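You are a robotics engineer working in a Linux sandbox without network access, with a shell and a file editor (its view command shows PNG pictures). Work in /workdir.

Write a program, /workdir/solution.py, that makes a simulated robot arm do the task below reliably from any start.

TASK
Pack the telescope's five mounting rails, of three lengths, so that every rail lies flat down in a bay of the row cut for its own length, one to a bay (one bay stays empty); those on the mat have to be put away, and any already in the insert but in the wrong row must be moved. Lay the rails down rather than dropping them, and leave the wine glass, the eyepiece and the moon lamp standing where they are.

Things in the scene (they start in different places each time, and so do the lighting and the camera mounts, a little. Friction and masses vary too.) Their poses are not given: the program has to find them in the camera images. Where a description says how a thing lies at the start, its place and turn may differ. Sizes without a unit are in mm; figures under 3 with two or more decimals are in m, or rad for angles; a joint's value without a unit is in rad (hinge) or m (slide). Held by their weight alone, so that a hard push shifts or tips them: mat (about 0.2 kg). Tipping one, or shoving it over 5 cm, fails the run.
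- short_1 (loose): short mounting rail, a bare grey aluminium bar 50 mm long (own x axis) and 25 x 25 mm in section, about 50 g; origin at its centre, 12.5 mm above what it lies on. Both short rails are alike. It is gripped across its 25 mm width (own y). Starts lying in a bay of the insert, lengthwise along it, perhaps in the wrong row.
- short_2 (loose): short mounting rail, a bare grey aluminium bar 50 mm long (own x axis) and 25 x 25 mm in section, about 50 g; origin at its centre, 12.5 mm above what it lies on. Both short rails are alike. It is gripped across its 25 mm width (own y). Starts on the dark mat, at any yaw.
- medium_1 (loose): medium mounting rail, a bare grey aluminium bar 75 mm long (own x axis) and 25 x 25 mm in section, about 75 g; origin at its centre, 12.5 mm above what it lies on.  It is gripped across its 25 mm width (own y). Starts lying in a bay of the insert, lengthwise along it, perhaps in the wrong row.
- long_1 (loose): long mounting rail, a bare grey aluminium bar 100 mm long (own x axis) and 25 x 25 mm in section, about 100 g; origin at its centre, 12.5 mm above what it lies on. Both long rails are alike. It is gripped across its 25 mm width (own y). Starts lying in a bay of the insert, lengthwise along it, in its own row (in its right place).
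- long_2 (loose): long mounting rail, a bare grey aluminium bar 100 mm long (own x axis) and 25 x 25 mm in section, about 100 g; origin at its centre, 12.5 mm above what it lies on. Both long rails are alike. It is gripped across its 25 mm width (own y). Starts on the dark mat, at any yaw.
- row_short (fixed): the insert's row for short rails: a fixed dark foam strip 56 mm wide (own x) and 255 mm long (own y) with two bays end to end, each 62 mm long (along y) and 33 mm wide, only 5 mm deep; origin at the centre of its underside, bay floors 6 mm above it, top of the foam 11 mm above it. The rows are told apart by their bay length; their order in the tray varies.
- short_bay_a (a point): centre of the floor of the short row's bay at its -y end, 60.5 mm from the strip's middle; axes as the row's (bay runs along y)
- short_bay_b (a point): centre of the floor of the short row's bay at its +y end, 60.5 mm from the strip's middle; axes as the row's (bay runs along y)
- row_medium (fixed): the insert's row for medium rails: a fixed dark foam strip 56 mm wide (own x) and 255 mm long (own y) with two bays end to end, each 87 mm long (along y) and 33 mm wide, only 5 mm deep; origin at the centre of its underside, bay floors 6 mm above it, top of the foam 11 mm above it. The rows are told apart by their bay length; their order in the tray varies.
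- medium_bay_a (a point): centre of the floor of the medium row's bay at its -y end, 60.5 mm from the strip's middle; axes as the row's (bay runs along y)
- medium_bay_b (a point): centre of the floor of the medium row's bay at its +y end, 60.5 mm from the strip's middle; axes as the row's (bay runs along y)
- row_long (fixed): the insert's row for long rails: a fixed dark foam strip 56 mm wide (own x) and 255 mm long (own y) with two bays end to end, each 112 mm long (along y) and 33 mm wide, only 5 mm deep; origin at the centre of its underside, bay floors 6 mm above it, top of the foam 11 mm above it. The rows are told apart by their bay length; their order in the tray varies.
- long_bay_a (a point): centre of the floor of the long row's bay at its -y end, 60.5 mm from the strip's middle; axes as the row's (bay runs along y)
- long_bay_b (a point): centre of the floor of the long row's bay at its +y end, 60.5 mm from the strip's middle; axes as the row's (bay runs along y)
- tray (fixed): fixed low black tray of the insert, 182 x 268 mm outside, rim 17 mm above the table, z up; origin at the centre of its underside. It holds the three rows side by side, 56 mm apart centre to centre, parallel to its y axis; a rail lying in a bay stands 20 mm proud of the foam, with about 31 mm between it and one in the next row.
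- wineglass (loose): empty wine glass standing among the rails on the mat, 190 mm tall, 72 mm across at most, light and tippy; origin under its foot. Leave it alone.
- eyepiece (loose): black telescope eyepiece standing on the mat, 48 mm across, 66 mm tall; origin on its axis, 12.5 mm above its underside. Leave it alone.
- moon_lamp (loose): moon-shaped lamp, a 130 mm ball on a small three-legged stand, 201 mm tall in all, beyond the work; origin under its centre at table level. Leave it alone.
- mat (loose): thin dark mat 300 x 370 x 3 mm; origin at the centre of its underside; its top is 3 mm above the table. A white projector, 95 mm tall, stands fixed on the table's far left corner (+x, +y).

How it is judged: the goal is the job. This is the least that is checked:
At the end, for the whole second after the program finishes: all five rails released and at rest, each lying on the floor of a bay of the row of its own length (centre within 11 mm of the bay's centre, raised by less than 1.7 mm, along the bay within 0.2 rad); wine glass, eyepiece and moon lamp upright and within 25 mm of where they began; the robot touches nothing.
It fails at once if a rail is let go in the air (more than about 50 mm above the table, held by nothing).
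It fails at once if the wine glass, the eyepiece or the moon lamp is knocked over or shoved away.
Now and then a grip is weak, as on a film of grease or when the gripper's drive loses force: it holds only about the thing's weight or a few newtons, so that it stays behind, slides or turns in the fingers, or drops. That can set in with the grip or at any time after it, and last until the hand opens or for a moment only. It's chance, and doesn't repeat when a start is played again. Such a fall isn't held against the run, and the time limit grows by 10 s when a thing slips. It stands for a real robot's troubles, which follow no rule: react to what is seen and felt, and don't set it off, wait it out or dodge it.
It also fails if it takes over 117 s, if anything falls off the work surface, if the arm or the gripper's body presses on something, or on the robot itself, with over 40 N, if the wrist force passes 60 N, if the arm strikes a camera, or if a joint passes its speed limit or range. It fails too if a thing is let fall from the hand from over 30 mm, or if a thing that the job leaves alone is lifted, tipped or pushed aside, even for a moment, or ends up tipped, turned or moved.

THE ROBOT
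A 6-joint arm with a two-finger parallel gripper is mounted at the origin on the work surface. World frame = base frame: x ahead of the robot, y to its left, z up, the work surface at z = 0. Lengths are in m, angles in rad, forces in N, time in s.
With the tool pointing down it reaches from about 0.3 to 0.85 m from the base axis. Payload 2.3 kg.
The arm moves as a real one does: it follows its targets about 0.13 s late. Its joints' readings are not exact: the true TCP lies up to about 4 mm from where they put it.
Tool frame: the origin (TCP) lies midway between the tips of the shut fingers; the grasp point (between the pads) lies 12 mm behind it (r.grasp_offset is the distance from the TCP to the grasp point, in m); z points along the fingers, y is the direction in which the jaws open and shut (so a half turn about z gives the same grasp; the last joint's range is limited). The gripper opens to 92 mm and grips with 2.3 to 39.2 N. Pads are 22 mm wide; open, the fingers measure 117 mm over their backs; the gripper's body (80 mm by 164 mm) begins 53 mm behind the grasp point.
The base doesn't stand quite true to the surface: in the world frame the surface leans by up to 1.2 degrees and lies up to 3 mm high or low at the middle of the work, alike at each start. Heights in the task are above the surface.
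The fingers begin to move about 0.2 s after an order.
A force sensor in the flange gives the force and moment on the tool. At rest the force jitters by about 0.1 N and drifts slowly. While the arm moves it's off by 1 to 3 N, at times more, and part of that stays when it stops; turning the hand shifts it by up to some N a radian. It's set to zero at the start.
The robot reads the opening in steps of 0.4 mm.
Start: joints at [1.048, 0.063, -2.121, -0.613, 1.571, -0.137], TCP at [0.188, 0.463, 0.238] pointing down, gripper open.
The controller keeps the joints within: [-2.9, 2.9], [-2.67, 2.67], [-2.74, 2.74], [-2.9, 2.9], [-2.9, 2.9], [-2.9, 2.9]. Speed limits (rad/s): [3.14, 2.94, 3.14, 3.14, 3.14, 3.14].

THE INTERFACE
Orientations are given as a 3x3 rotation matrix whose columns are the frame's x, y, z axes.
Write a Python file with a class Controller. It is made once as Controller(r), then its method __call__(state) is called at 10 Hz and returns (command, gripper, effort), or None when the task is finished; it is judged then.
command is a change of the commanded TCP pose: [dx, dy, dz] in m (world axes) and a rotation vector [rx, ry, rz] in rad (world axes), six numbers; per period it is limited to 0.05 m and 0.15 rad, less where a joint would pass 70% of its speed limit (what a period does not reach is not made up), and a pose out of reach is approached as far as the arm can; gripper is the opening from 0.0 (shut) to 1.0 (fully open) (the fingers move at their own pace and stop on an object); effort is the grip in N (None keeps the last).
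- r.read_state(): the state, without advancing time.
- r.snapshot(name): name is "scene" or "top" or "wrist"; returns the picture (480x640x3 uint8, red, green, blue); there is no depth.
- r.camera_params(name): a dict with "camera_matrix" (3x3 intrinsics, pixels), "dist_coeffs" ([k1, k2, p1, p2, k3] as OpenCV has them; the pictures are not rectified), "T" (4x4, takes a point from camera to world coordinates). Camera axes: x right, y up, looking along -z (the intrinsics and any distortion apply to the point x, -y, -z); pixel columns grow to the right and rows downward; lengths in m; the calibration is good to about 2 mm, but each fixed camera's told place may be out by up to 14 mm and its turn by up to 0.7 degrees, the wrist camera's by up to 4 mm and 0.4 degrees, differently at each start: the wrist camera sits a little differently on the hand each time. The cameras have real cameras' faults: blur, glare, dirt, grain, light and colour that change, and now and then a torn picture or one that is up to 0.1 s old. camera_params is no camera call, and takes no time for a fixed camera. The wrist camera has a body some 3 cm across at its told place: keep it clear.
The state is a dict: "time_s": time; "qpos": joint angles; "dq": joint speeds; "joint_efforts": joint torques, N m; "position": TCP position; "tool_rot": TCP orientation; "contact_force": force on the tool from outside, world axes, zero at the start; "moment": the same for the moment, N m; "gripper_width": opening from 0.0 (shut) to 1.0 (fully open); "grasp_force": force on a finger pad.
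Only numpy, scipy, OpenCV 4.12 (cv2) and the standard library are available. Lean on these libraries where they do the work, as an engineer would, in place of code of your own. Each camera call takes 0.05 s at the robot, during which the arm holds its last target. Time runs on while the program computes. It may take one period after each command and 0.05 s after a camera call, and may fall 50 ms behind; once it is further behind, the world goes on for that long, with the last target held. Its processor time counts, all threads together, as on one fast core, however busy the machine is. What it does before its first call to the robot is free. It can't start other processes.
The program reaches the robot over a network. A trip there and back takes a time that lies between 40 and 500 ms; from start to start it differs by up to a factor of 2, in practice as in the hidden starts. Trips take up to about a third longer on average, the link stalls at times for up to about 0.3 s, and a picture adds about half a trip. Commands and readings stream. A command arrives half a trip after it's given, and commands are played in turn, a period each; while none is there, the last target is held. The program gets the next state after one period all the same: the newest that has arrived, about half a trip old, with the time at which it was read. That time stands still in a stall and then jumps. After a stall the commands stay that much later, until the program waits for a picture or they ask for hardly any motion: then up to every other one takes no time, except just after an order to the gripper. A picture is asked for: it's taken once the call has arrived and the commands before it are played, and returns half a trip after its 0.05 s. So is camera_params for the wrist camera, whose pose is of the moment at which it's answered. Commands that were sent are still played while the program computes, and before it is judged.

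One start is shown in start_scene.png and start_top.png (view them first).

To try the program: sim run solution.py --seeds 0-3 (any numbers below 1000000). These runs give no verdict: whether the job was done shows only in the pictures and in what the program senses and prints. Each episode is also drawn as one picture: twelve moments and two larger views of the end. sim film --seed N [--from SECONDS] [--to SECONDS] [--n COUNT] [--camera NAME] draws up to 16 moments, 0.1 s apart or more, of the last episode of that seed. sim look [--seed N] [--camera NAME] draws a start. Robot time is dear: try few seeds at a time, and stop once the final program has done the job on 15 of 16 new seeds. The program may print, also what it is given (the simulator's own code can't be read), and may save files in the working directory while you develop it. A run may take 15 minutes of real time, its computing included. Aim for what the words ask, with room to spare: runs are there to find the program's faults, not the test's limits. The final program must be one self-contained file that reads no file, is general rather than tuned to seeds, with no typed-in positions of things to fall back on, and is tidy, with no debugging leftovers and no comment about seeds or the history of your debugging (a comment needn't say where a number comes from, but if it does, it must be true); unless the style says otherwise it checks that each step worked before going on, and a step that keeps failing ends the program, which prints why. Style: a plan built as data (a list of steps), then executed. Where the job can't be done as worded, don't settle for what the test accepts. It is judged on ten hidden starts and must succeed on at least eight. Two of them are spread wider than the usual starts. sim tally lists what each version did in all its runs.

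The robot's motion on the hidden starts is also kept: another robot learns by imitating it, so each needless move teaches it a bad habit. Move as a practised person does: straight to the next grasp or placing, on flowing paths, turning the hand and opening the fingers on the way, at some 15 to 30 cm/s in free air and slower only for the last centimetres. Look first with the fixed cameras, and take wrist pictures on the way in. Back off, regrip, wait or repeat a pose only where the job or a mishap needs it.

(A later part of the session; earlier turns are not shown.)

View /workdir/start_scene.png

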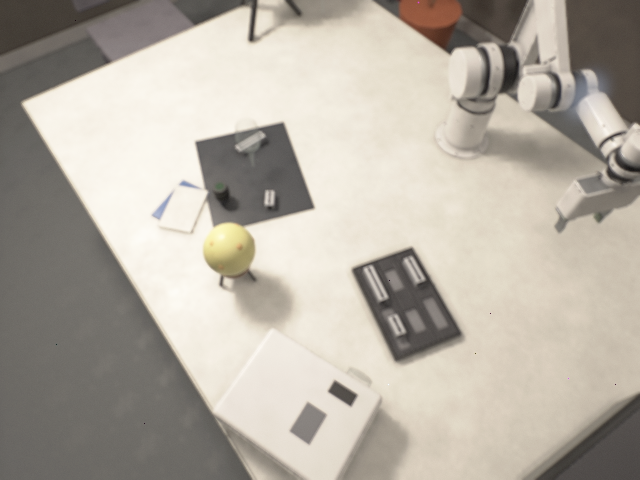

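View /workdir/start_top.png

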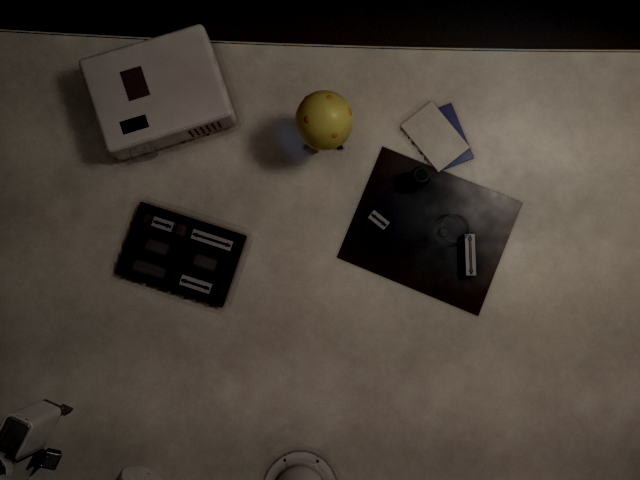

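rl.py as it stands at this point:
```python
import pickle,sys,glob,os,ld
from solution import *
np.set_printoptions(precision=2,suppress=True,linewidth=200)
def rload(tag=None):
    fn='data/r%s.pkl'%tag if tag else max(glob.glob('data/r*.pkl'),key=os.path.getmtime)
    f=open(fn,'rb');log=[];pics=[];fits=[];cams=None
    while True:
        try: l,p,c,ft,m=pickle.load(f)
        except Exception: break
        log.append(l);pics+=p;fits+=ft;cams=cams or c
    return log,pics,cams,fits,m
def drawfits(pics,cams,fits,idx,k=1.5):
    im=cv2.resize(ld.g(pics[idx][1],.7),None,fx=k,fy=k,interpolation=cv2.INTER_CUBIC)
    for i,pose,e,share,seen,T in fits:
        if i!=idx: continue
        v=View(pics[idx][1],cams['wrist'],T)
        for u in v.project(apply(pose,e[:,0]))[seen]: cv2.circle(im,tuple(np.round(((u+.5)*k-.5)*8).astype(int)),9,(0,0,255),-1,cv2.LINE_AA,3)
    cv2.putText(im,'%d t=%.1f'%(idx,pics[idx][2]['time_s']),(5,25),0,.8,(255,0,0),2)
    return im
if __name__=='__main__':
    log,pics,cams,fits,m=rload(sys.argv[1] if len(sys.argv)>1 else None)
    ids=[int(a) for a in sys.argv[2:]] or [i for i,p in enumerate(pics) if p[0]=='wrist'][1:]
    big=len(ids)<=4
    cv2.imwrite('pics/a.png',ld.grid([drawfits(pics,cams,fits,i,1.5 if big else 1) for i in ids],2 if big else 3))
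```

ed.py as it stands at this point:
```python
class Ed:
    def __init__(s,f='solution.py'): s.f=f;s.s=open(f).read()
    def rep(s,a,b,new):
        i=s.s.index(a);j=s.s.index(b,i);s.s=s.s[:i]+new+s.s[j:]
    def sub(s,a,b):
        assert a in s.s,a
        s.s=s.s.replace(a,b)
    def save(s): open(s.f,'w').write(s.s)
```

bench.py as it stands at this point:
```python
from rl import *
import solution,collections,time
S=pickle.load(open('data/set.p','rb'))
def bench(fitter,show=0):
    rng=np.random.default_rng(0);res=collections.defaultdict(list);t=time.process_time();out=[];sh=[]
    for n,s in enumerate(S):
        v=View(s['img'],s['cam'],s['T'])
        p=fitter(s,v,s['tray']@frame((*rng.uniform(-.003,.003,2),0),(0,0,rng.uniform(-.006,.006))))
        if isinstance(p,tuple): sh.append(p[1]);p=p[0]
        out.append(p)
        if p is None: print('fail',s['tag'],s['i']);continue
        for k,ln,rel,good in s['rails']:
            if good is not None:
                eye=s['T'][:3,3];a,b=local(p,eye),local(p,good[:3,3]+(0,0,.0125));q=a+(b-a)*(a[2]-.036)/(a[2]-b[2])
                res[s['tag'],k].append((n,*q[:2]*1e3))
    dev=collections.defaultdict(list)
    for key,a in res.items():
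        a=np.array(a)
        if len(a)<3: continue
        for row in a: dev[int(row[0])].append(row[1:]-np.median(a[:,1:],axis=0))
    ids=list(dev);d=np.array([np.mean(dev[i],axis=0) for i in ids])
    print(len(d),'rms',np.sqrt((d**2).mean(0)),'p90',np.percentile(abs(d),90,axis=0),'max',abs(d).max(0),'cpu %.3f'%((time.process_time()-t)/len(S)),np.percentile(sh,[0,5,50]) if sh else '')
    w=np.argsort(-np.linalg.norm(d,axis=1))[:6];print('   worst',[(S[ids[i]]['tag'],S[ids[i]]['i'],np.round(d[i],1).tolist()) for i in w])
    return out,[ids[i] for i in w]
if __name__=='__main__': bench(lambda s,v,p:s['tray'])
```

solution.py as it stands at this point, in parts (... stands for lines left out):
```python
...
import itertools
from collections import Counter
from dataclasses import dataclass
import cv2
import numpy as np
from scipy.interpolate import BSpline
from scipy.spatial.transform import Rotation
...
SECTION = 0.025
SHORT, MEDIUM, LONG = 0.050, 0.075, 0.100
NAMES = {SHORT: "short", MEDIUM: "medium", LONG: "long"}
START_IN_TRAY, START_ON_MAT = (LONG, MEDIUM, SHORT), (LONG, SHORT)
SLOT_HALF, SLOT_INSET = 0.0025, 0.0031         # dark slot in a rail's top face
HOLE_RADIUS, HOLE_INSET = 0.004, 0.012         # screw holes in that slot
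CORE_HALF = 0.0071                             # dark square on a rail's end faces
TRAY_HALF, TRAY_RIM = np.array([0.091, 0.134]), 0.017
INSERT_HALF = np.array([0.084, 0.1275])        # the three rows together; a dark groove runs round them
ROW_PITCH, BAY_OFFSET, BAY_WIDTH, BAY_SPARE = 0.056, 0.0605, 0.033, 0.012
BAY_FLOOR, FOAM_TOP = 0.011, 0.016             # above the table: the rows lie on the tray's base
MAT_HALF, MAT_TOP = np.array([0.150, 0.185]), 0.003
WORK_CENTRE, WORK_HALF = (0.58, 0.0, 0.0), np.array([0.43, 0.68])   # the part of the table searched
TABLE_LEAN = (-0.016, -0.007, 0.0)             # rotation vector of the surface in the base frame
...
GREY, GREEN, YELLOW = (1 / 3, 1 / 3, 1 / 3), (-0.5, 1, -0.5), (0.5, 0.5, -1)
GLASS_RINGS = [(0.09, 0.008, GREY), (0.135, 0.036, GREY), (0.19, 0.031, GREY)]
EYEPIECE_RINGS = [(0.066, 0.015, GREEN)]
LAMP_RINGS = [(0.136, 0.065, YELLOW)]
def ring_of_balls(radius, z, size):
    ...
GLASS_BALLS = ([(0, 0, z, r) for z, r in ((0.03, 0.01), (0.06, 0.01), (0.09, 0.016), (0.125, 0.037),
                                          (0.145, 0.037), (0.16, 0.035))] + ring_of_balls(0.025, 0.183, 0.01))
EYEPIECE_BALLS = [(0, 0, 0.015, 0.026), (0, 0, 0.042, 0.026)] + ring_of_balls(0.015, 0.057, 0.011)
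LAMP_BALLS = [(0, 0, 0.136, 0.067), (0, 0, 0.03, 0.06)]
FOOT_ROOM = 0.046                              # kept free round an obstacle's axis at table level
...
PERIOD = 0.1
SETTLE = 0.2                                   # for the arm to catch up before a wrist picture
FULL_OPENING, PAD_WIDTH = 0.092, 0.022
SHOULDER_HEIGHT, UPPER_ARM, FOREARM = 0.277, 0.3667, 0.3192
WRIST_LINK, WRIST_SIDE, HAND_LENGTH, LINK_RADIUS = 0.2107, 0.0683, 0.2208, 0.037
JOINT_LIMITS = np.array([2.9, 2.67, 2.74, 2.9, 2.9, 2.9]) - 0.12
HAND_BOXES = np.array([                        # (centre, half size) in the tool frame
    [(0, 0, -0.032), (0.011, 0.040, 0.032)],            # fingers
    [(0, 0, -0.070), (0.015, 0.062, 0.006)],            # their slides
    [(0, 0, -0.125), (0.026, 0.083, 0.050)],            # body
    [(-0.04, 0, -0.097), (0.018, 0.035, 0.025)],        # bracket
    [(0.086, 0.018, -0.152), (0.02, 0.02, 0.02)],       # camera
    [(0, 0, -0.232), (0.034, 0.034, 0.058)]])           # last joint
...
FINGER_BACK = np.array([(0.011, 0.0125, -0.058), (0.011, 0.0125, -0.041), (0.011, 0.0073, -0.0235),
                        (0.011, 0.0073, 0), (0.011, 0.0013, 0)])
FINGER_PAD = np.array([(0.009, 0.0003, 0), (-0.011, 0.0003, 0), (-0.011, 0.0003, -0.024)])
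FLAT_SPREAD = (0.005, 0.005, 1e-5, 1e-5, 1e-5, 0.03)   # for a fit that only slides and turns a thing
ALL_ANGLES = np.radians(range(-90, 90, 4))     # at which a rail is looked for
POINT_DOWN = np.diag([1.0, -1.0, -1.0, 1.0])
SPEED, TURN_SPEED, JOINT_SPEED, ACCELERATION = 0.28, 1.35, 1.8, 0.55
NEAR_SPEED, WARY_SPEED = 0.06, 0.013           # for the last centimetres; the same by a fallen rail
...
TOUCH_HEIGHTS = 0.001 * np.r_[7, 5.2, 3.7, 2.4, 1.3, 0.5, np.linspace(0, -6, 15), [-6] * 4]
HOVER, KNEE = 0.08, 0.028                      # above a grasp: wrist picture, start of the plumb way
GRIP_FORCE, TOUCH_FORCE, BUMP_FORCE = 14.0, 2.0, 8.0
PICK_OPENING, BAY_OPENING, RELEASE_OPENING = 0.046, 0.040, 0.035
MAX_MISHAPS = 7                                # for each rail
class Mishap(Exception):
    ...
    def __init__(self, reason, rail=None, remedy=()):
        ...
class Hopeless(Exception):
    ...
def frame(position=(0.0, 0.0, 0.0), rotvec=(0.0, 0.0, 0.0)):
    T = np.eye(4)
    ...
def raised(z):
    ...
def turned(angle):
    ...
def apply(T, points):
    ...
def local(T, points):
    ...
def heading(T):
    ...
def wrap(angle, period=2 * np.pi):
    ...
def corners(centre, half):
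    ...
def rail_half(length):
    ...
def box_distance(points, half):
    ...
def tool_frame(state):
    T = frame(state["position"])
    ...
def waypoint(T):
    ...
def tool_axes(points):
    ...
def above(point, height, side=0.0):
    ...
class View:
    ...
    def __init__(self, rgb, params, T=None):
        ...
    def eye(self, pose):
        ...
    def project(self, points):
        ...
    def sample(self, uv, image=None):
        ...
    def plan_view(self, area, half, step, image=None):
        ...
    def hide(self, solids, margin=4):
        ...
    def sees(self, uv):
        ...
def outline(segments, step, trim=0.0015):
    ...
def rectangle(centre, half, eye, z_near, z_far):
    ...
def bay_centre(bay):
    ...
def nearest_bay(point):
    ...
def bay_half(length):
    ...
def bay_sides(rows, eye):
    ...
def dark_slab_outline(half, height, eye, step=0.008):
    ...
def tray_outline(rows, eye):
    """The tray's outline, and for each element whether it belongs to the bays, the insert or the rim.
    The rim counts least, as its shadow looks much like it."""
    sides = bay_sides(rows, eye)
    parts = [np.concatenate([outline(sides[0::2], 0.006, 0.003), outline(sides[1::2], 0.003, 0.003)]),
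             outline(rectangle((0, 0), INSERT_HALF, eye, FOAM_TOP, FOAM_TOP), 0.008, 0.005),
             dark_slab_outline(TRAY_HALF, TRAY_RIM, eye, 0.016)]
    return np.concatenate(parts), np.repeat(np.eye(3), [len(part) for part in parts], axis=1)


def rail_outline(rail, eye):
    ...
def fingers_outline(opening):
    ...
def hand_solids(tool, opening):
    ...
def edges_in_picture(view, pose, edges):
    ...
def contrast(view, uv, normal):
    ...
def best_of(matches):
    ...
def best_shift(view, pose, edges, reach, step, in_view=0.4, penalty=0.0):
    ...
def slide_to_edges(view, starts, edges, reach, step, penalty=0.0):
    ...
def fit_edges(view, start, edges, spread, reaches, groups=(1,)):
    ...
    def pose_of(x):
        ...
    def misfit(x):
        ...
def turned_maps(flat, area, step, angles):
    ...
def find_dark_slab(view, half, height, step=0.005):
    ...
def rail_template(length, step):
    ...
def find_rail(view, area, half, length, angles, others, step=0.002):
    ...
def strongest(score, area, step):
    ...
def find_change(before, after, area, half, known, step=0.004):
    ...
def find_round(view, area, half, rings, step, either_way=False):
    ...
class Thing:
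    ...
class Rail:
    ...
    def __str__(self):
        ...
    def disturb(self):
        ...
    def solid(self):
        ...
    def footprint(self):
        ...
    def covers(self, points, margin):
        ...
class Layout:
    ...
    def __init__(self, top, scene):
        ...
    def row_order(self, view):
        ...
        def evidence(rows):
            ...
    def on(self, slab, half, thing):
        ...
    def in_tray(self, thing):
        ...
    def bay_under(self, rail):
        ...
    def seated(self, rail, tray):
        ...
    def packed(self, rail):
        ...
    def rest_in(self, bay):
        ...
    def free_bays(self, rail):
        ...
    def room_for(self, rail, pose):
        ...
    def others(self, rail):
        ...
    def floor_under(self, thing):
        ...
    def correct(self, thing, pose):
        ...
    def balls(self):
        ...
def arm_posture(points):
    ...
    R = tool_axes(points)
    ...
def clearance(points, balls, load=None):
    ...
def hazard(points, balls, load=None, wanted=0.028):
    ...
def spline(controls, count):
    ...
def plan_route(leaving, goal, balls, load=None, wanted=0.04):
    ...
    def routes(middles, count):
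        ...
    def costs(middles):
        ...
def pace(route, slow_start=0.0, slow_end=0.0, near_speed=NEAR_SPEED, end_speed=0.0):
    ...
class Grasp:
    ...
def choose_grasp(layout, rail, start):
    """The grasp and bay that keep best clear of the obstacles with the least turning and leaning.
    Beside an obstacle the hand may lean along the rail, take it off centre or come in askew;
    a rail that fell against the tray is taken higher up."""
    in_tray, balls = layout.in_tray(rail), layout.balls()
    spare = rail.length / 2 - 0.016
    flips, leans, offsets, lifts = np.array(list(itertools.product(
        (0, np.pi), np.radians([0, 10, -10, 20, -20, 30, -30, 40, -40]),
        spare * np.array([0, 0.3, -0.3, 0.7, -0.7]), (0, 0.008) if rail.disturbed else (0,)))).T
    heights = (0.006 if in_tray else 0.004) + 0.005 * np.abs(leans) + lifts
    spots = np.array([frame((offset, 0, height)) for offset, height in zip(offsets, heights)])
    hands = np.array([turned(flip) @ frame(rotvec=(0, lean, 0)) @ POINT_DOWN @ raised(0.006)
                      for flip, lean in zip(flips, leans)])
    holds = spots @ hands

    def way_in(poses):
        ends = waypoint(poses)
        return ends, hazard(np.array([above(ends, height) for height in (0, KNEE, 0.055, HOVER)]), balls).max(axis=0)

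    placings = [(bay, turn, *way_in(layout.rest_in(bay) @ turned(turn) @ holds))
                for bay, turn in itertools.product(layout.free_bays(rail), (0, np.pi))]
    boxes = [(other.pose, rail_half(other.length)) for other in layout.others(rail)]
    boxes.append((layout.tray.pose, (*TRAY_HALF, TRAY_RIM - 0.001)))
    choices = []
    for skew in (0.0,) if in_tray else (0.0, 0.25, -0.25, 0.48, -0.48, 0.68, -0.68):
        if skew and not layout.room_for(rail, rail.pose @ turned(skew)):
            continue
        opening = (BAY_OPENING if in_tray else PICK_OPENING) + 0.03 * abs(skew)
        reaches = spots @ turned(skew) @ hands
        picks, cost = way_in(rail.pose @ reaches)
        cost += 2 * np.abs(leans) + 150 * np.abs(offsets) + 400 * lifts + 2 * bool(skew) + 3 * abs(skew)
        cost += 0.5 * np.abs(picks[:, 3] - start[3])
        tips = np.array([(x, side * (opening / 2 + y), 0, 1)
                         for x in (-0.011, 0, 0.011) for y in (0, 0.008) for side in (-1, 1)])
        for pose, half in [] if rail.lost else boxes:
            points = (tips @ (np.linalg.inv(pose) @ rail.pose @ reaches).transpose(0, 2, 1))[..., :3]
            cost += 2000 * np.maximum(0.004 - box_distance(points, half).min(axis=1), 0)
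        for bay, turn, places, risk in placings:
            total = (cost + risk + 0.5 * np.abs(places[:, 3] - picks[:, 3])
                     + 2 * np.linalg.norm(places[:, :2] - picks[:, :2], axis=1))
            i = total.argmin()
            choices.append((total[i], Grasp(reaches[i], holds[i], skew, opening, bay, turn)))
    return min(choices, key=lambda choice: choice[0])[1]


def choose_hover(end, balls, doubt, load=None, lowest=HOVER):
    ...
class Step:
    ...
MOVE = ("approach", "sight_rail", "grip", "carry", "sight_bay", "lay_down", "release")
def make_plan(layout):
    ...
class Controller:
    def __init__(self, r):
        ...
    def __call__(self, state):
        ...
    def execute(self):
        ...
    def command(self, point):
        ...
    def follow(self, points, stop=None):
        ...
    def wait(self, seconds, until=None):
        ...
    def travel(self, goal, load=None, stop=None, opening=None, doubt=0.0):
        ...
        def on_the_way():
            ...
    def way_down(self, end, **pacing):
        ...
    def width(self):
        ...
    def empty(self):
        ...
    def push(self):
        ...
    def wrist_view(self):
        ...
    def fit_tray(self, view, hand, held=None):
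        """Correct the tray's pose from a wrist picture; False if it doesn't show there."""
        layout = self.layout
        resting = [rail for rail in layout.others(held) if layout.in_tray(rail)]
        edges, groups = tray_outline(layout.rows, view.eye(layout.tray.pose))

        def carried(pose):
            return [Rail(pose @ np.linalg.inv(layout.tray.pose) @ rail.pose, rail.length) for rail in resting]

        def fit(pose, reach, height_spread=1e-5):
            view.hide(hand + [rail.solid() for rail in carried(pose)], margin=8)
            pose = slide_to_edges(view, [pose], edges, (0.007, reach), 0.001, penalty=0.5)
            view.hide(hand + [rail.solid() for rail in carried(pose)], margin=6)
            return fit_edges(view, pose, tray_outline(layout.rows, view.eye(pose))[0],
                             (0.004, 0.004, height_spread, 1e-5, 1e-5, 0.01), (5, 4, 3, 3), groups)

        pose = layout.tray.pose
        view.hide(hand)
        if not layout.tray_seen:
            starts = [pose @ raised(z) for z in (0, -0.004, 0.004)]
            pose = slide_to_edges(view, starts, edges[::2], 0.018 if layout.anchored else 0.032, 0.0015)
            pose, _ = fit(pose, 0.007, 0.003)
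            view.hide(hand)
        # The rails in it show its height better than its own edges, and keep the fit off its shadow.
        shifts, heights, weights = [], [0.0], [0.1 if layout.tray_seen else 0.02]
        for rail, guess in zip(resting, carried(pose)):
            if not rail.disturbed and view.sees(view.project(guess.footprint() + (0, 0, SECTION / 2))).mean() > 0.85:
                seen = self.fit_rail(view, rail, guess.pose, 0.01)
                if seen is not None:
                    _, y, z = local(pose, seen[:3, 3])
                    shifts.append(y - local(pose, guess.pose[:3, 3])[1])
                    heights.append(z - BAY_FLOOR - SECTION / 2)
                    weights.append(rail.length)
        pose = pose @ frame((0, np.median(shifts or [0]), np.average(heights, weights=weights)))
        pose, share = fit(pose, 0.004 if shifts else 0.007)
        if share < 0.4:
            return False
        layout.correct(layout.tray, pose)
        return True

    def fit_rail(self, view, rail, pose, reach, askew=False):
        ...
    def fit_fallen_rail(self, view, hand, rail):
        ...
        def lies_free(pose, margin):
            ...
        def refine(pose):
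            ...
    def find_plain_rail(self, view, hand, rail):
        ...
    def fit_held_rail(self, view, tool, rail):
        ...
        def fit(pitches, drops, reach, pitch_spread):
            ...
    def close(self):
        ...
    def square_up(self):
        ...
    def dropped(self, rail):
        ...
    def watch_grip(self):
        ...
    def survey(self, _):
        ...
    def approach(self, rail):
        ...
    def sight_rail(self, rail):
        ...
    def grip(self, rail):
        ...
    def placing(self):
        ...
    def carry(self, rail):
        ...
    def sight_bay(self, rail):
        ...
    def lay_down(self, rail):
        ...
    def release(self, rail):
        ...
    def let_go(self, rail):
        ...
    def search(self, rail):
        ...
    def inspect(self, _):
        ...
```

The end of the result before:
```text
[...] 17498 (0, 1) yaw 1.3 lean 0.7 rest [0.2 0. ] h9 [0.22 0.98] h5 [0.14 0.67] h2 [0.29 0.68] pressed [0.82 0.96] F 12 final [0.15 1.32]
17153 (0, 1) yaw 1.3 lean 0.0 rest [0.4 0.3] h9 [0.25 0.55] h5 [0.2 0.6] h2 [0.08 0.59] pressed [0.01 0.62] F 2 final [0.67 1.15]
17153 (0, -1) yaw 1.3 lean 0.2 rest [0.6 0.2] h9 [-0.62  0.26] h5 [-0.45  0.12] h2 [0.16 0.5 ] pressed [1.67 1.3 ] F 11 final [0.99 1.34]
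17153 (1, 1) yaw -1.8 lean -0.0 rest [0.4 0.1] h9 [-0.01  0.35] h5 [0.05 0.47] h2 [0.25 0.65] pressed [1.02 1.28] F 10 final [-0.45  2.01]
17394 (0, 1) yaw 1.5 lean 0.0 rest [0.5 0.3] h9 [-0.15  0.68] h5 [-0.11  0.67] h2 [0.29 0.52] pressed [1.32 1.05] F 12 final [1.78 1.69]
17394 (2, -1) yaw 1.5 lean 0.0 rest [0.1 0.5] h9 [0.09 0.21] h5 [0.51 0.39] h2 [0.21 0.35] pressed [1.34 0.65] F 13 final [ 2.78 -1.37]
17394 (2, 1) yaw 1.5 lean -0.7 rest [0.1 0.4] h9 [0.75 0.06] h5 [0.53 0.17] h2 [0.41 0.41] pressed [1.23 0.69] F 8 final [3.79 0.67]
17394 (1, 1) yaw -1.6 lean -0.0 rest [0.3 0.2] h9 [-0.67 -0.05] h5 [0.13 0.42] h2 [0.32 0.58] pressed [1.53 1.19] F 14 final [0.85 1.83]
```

```bash
cd /workdir && sim run solution.py --seeds 102,218; sim tally | tail -3
```

```text
seed 102: ran (63.85 s, 1.58 s of it while the program computed)
  peaks (forces smoothed over 0.04 s; joint_speed as a share of its limit): {'wrist_N': 14.93, 'joint_speed': 0.43}
  printed:
    46.2 s, inspect: the long rail is not seen to lie flat in its bay
    51.8 s, carry: the long rail slipped out of the hand
    All five rails lie in their bays.
seed 218: ran (53.79 s, 1.31 s of it while the program computed)
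  peaks (forces smoothed over 0.04 s; joint_speed as a share of its limit): {'wrist_N': 12.22, 'joint_speed': 0.57}
  printed:
    21.3 s, carry: the short rail slipped out of the hand
    26.4 s, carry: the short rail slipped out of the hand
    All five rails lie in their bays.
seed 102 drawn, picture: /workdir/pics/film_80_102.png
seed 218 drawn, picture: /workdir/pics/film_80_218.png
2 run
version 18, dev.py: 1 runs, on seeds 101; peak wrist force 23 N, highest fall 0 mm, largest shift of a thing to be left alone 0 mm
version 19, probe3.py: 32 runs, on seeds 200-231; peak wrist force 0 N, highest fall 0 mm, largest shift of a thing to be left alone 0 mm
version 20, solution.py as it stands: 2 runs, on seeds 102,218; peak wrist force 15 N, highest fall 0 mm, largest shift of a thing to be left alone 0 mm
```

```bash
cd /workdir && sim film --seed 102 --from 38 --to 56 --n 16 --camera wrist; sim film --seed 218 --from 19 --to 31 --n 16 --camera wrist
```

```text
picture: /workdir/pics/part_0_102.png
picture: /workdir/pics/part_1_218.png
```

View /workdir/pics/part_0_102.png

View /workdir/pics/part_1_218.png

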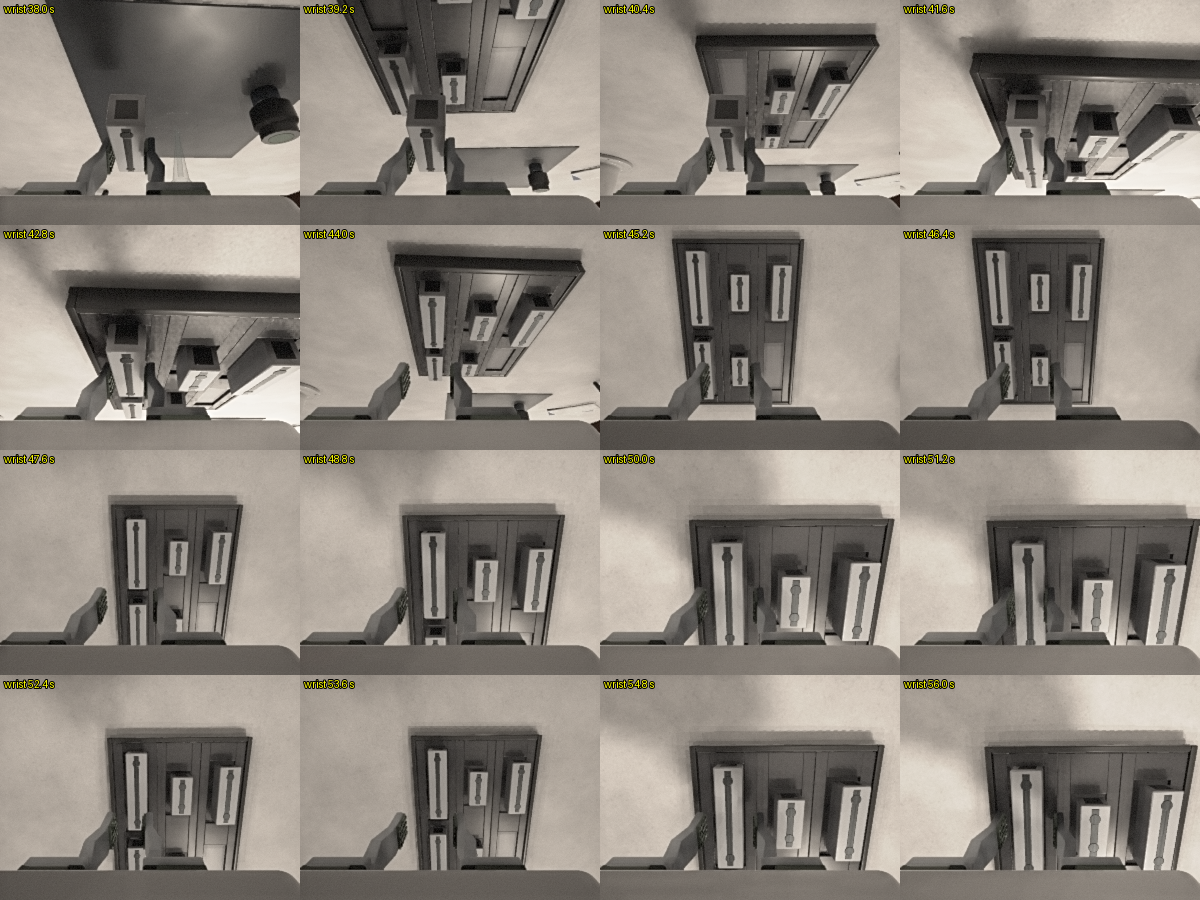

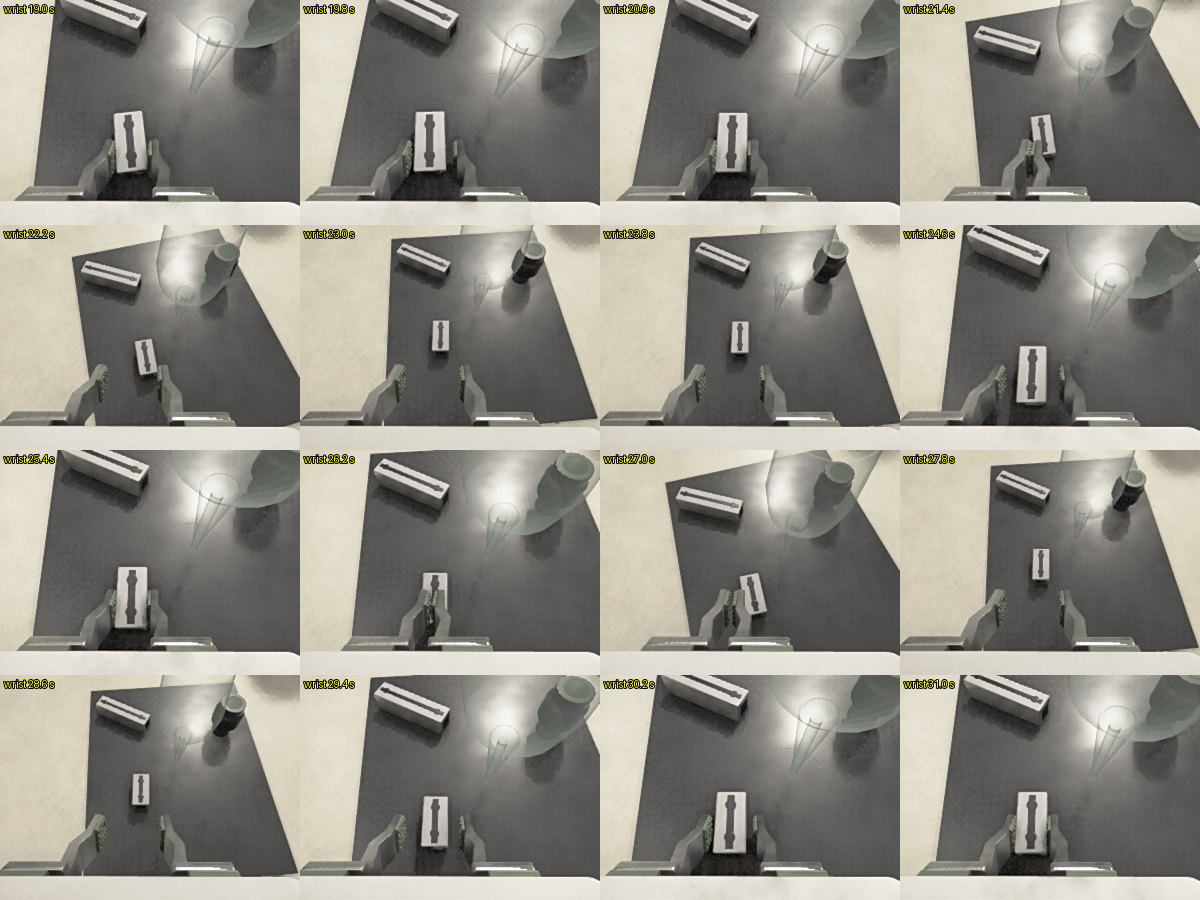

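```bash
cd /workdir && cat solution.py devtail.py > dev.py; sim run dev.py --seeds 102; python3 - <<'E'
from rl import *
log,pics,cams,fits,m=rload()
ids=[i for i,p in enumerate(pics) if p[0]=='wrist'][-3:]
print(ids)
cv2.imwrite('pics/a.png',ld.grid([drawfits(pics,cams,fits,i,1.5) for i in ids]+[drawfits(pics,cams,[],ids[1],1.5)],2))
E
```

View /workdir/pics/a.png

```text
seed 102: ran (46.65 s, 0.93 s of it while the program computed)
  peaks (forces smoothed over 0.04 s; joint_speed as a share of its limit): {'wrist_N': 20.23, 'joint_speed': 0.43}
  printed:
      0.1 survey  [0.85, 1.0, 1.0, 1.0, 0.88, 1.0, 1.0, 0.98, 0.94] (0.1, 0.05, 0.075)3
    tag 16850
      0.4 approach medium rail [] skew 0.00 off 0 lean 0 bay (2, 1) gap 326
      3.7 sight_rail medium rail [0.75, 0.95, 0.74, 0.95]  tray [483.  209.9  -4. ] -0.111   rail [433.2 265.3  18.5]
      4.1 grip medium rail [] inhand [ 0.  -0.   0.7] [0. 0. 0.] w 25.1
      7.6 sight_bay medium rail [0.89, 0.89] inhand [0.4 0.1 0.7] [-0.  -0.  -0.3] w 25.1 tray [484.3 208.8  -4. ] -0.116  
      8.0 lay_down medium rail [] h -0.5 cmd -3.0
     10.7 approach short rail [] skew 0.00 off 0 lean 0 bay (1, -1) gap 177
     12.3 sight_rail short rail [1.0, 0.93, 0.56, 0.93]  tray [482.6 208.7  -5.4] -0.115   rail [530.5 140.9  19.3]
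     12.8 grip short rail [] inhand [ 0.  -0.   0.6] [0. 0. 0.] w 25.1
     16.0 sight_bay short rail [0.89, 1.0, 0.7] inhand [ 1.5 -0.   0.6] [-0.  0.  0.] w 25.1 tray [482.2 209.   -5.4] -0.114  
     16.4 lay_down short rail [] h 0.0 cmd -2.6
     18.9 approach short rail [] skew 0.00 off -3 lean -30 bay (1, 1) gap 40
     22.6 sight_rail short rail [0.99]  tray [482.2 209.   -5.4] -0.114   rail [ 501.3 -414.4   22. ]
     23.0 grip short rail [] inhand [-3.6  0.   0.2] [ 0.  0. -0.] w 25.1
     28.7 sight_bay short rail [0.87, 1.0, 0.88] inhand [-4.3 -0.3 -0.2] [-0.1  0.   0.1] w 25.1 tray [482.8 208.8  -4.7] -0.119  
     29.1 lay_down short rail [] h -0.2 cmd -2.6
     31.7 approach long rail [] skew 0.68 off -3 lean -30 bay (0, 1) gap 23
     34.5 sight_rail long rail [1.0]  tray [482.8 208.8  -4.7] -0.119   rail [ 479.2 -246.6   20.4]
     34.9 grip long rail [] inhand [ 5.3 -0.   0.4] [0. 0. 0.] w 25.5
     39.8 sight_bay long rail [0.78, 0.9, 0.89, 1.0, 0.71] inhand [ 7.   0.  -1.1] [ 1.6 -0.   1.9] w 25.5 tray [482.3 213.8  -4.6] -0.114  
     40.3 lay_down long rail [] h 0.6 cmd -1.7
     42.8 inspect  [1.0, 0.94, 1.0, 1.0, 0.76, 0.79, 1.0, 0.94, 1.0, 1.0]  tray [483.4 208.8  -4.3] -0.115  
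          long rail [-0.2  1.  -0.7] -0.6
          medium rail [3.4 1.1 1.2] -0.1
          short rail [1.1 1.5 0.6] 0.9
          long rail [ 0.3  5.1 -1.1] -0.2
          short rail [2.2 1.  0.4] -0.1
    All five rails lie in their bays.
    cpu [('approach', 0.44)]
seed 102 drawn, picture: /workdir/pics/film_81_102.png
1 run
[9, 10, 11]
```

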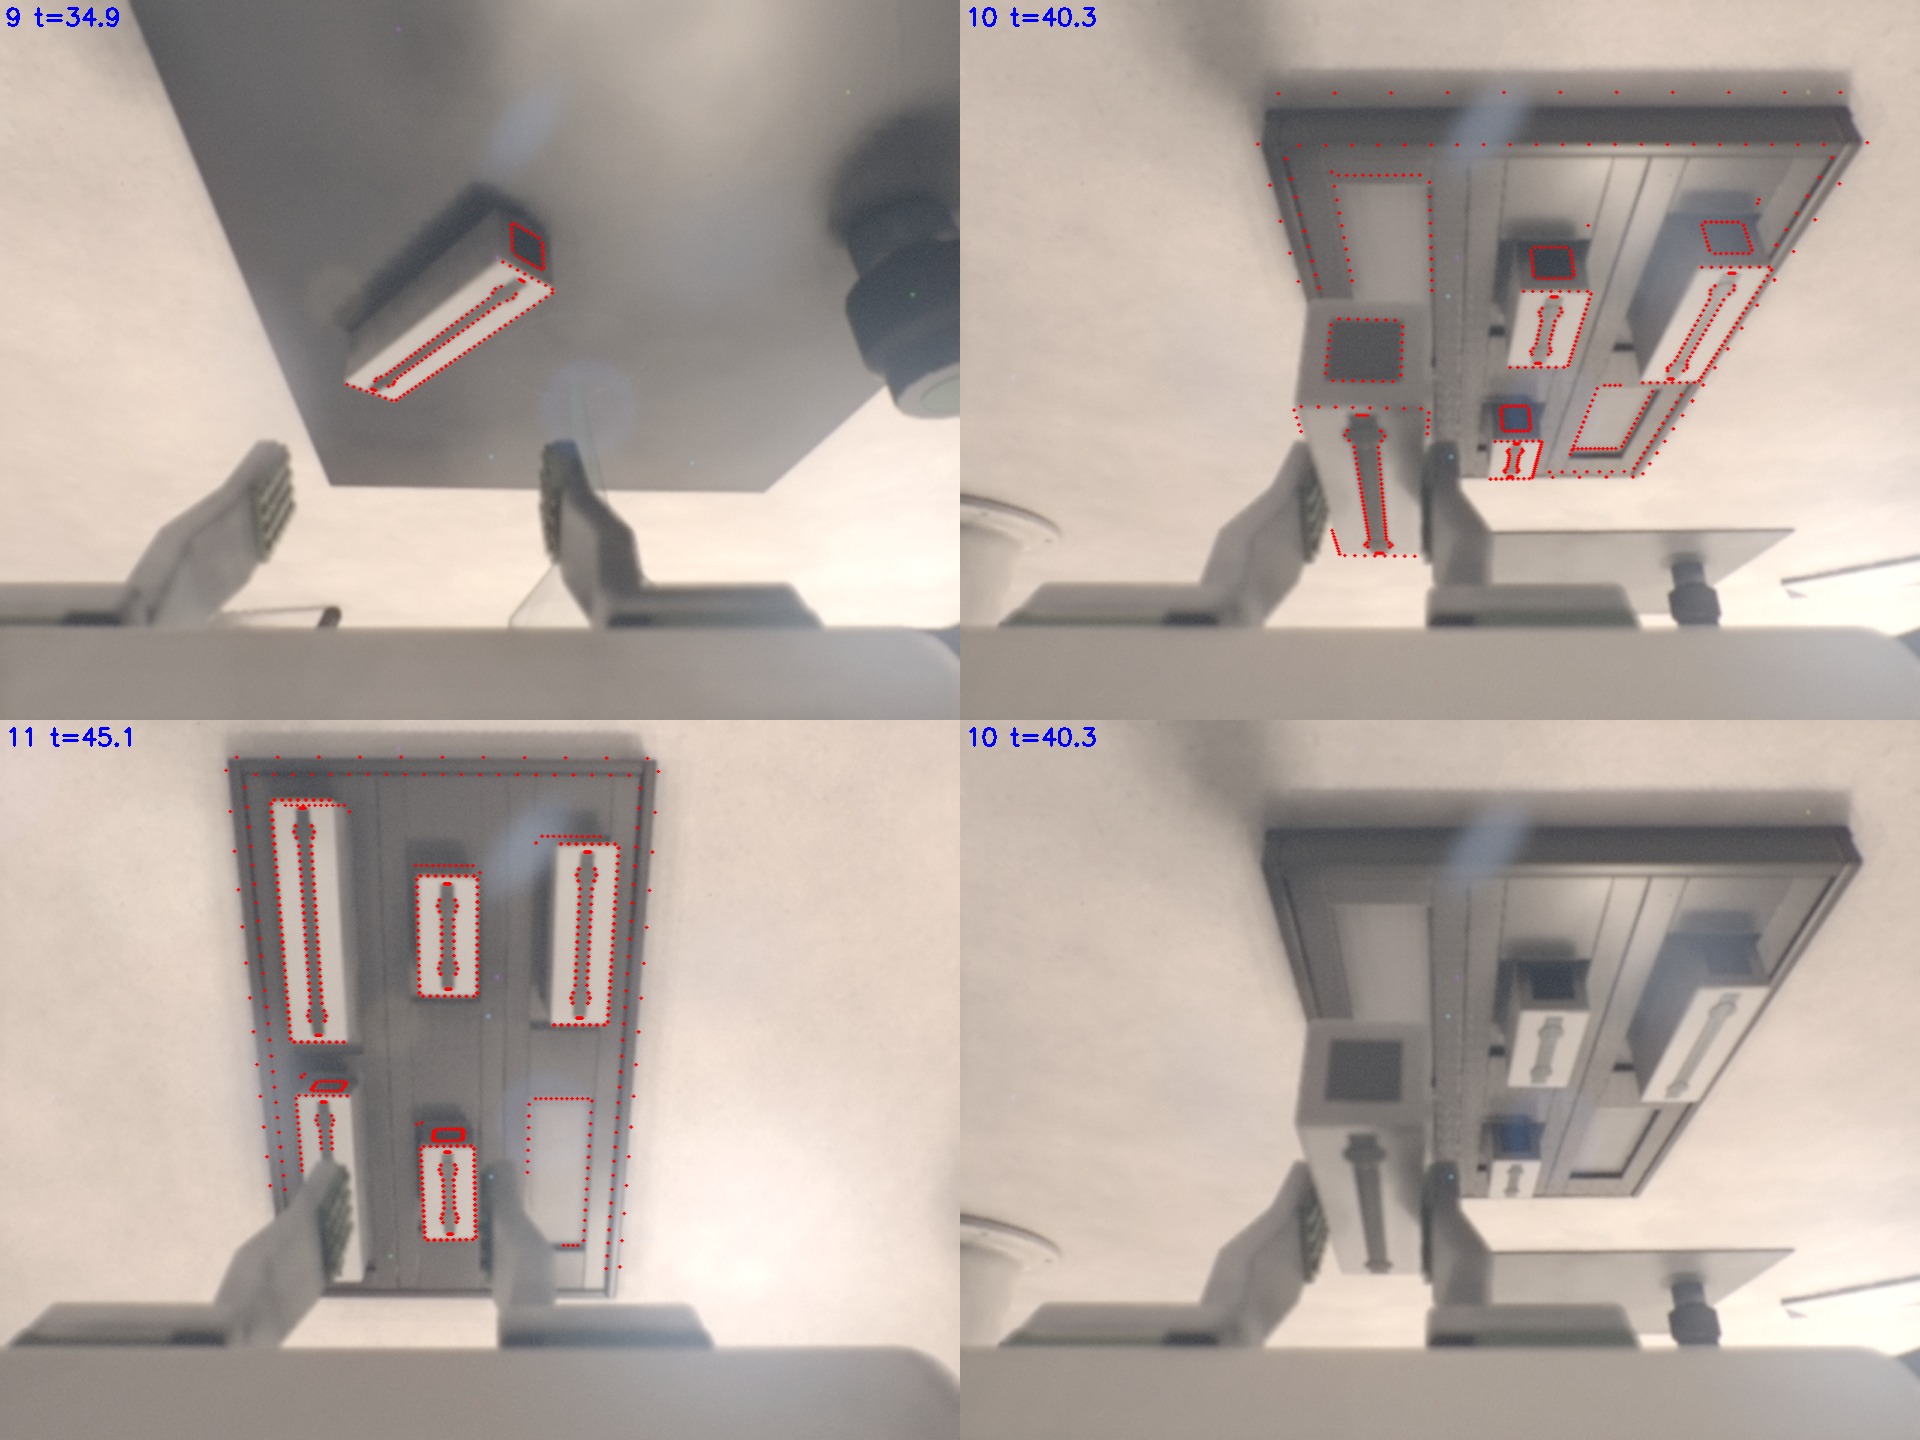

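```bash
cd /workdir && cp data/set.p data/set0.p && python3 mkset.py && cp solution.py v16.py && python3 - <<'E'
from ed import Ed
e=Ed()
e.sub('''    sides = bay_sides(rows, eye)
    parts = [''','''    sides = bay_sides(rows, eye)
    walls = rectangle((0, 0), TRAY_HALF, eye, TRAY_RIM, TRAY_RIM)[np.r_[eye[:2], -eye[:2]] > np.tile(TRAY_HALF, 2) + 0.02]
    parts = [''')
e.sub("outline(rectangle((0, 0), INSERT_HALF, eye, FOAM_TOP, FOAM_TOP), 0.008, 0.005),","outline([*rectangle((0, 0), INSERT_HALF, eye, FOAM_TOP, FOAM_TOP), *walls], 0.008, 0.005),")
e.sub('''            return fit_edges(view, pose, tray_outline(layout.rows, view.eye(pose))[0],
                             (0.004, 0.004, height_spread, 1e-5, 1e-5, 0.01), (5, 4, 3, 3), groups)''','''            near_edges, groups = tray_outline(layout.rows, view.eye(pose))
            return fit_edges(view, pose, near_edges, (0.004, 0.004, height_spread, 1e-5, 1e-5, 0.01), (5, 4, 3, 3), groups)''')
e.sub("        edges, groups = tray_outline(layout.rows, view.eye(layout.tray.pose))","        edges, _ = tray_outline(layout.rows, view.eye(layout.tray.pose))")
e.save()
E
cat > b8.py <<'E'
from bench import *
import v16
def real(M,rng,amp):
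    def f(s,v,p):
        q=s.get('ref',s['tray'])
        L=M.Layout.__new__(M.Layout);L.rows=s['rows'];L.tray_seen=L.anchored=True
        p=q@frame(rng.uniform(-1,1,3)*(.002,amp,.001))
        L.tray=Thing(p);L.mat=L.camera=Thing(frame((0,-1,0)));L.obstacles=[]
        L.rails=[Rail(p@frame((*rng.uniform(-.002,.002,2),0))@(rel if good is None else np.linalg.inv(q)@good),ln) for _,ln,rel,good in s['rails']]
        C=M.Controller.__new__(M.Controller);C.layout=L
        return L.tray.pose if C.fit_tray(v,s['hand']) else None
    return f
for s in S:
    if (s['tag'],s['i'])==('16850',10): s['ref']=s['tray']@frame((0,-.0045,0))
if __name__=='__main__':
  for M in (v16,solution):
    print(M.__name__);rng=np.random.default_rng(3)
    for amp in (.003,.003,.003): bench(real(M,rng,amp))
E
python3 b8.py
```

```text
16521 8; 16573 7; 16606 5; 16714 7; 16715 9; 16850 7; 16858 5; 17063 9; 17093 5; 17146 7; 17153 5; 17171 7; 17245 10; 17289 5; 17300 7; 17330 7; 17394 8; 17455 5; 17498 5; 17662 7; v16
62 rms [0.42 0.44] p90 [0.42 0.79] max [2.42 1.65] cpu 0.029 
   worst [('17394', 8, [-2.4, 1.1]), ('17300', 16, [-0.7, 1.6]), ('17498', 8, [0.8, -1.1]), ('17063', 6, [-1.1, 0.0]), ('16521', 13, [-0.1, -0.9]), ('17245', 11, [-0.1, -0.9])]
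62 rms [0.43 0.62] p90 [0.44 0.69] max [2.1  4.06] cpu 0.029 
   worst [('16850', 10, [0.0, -4.1]), ('17394', 8, [-2.1, 0.9]), ('16714', 6, [-1.7, 0.1]), ('17289', 8, [0.1, -1.0]), ('17394', 9, [-0.3, -1.0]), ('17498', 8, [0.9, -0.2])]
62 rms [0.43 0.74] p90 [0.43 0.96] max [2.36 4.22] cpu 0.029 
   worst [('16850', 10, [0.0, -4.2]), ('17300', 16, [1.3, 2.2]), ('17394', 8, [-2.4, 0.9]), ('16521', 13, [-0.3, -1.8]), ('17289', 8, [0.2, -1.1]), ('17245', 11, [0.0, -1.0])]
solution
62 rms [0.42 0.43] p90 [0.42 0.78] max [2.42 1.65] cpu 0.029 
   worst [('17394', 8, [-2.4, 1.1]), ('17300', 16, [-0.7, 1.6]), ('17498', 8, [0.7, -1.1]), ('17063', 6, [-1.1, 0.0]), ('16521', 13, [-0.1, -0.9]), ('17245', 11, [-0.1, -0.9])]
62 rms [0.43 0.34] p90 [0.44 0.59] max [2.1  1.04] cpu 0.029 
   worst [('17394', 8, [-2.1, 0.9]), ('16714', 6, [-1.7, 0.1]), ('17289', 8, [0.1, -1.0]), ('17394', 9, [-0.3, -1.0]), ('17330', 15, [0.0, -0.9]), ('17245', 6, [0.6, 0.6])]
62 rms [0.43 0.5 ] p90 [0.43 0.84] max [2.36 2.2 ] cpu 0.029 
   worst [('17300', 16, [1.3, 2.2]), ('17394', 8, [-2.4, 0.9]), ('16521', 13, [-0.3, -1.8]), ('17289', 8, [0.2, -1.1]), ('17245', 11, [0.0, -1.0]), ('17394', 9, [-0.4, -1.0])]
```

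```bash
cd /workdir && python3 - <<'E'
from ed import Ed
e=Ed()
e.rep("        pose = pose @ frame((0, np.median(shifts","        layout.correct(layout.tray, pose)",'''        by_rails = pose @ frame((0, np.median(shifts or [0]), np.average(heights, weights=weights)))
        pose, share = fit(by_rails, 0.004 if shifts else 0.007)
        if share < 0.4:
            return False
        if held and shifts and layout.tray_seen:    # few bay ends show: the rails and the last pose may outvote them
            votes = local(pose, [pose[:3, 3], by_rails[:3, 3], layout.tray.pose[:3, 3]])[:, 1]
            pose = pose @ frame((0, np.median(votes), 0))
''')
e.sub('''    spare = rail.length / 2 - 0.016
''','''    spare = rail.length / 2 - 0.016
    by_rim = rail.disturbed and not in_tray and layout.on(layout.tray, TRAY_HALF + 0.035, rail)
''')
e.sub("(0, 0.008) if rail.disturbed else (0,)","(0, 0.008) if by_rim else (0,)")
e.sub('''    The rim counts least, as its shadow looks much like it."""''','''    The creases of the outer walls that face the eye go with the insert. The rim's silhouette
    counts least, as its shadow looks much like it."""''')
e.save()
E
python3 s1.py | awk '{print $1}' | wc -l;  python3 s1.py | grep -c FAIL; awk 'length>124{print FILENAME": "FNR": "length}' solution.py; sim run solution.py --seeds 104-107
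```

```text
32
0
seed 104: ran (47.22 s, 1.03 s of it while the program computed)
  peaks (forces smoothed over 0.04 s; joint_speed as a share of its limit): {'wrist_N': 14.41, 'joint_speed': 0.21}
  printed:
    All five rails lie in their bays.
seed 105: ran (39.84 s, 0.82 s of it while the program computed)
  peaks (forces smoothed over 0.04 s; joint_speed as a share of its limit): {'wrist_N': 26.13, 'joint_speed': 0.41}
  printed:
    32.7 s, lay_down: the long rail met something 8 mm above the floor of the bay
    All five rails lie in their bays.
seed 106: ran (34.56 s, 0.83 s of it while the program computed)
  peaks (forces smoothed over 0.04 s; joint_speed as a share of its limit): {'wrist_N': 9.18, 'joint_speed': 0.48}
  printed:
    All five rails lie in their bays.
seed 107: ran (46.32 s, 0.84 s of it while the program computed)
  peaks (forces smoothed over 0.04 s; joint_speed as a share of its limit): {'wrist_N': 10.67, 'joint_speed': 0.3}
  printed:
    All five rails lie in their bays.
seed 104 drawn, picture: /workdir/pics/film_85_104.png
seed 105 drawn, picture: /workdir/pics/film_85_105.png
seed 106 drawn, picture: /workdir/pics/film_85_106.png
seed 107 drawn, picture: /workdir/pics/film_85_107.png
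4 run
```

```bash
cd /workdir && sim film --seed 105 --from 24.5 --to 37 --n 16 --camera wrist; cat > ends.py <<'E'
import cv2,sys,glob,os,numpy as np,ld
o=[]
for s in sys.argv[1:]:
    im=cv2.imread(max(glob.glob('pics/film_*_%s.png'%s),key=os.path.getmtime))[675:];im=cv2.resize(im,None,fx=.8,fy=.8,interpolation=cv2.INTER_AREA);cv2.putText(im,s,(5,40),0,.8,(0,0,255),2);o.append(im)
cv2.imwrite('pics/a.png',ld.grid(o,2))
E
python3 ends.py 104 105 106 107
```

View /workdir/pics/a.png

View /workdir/pics/part_2_105.png

```text
picture: /workdir/pics/part_2_105.png
```

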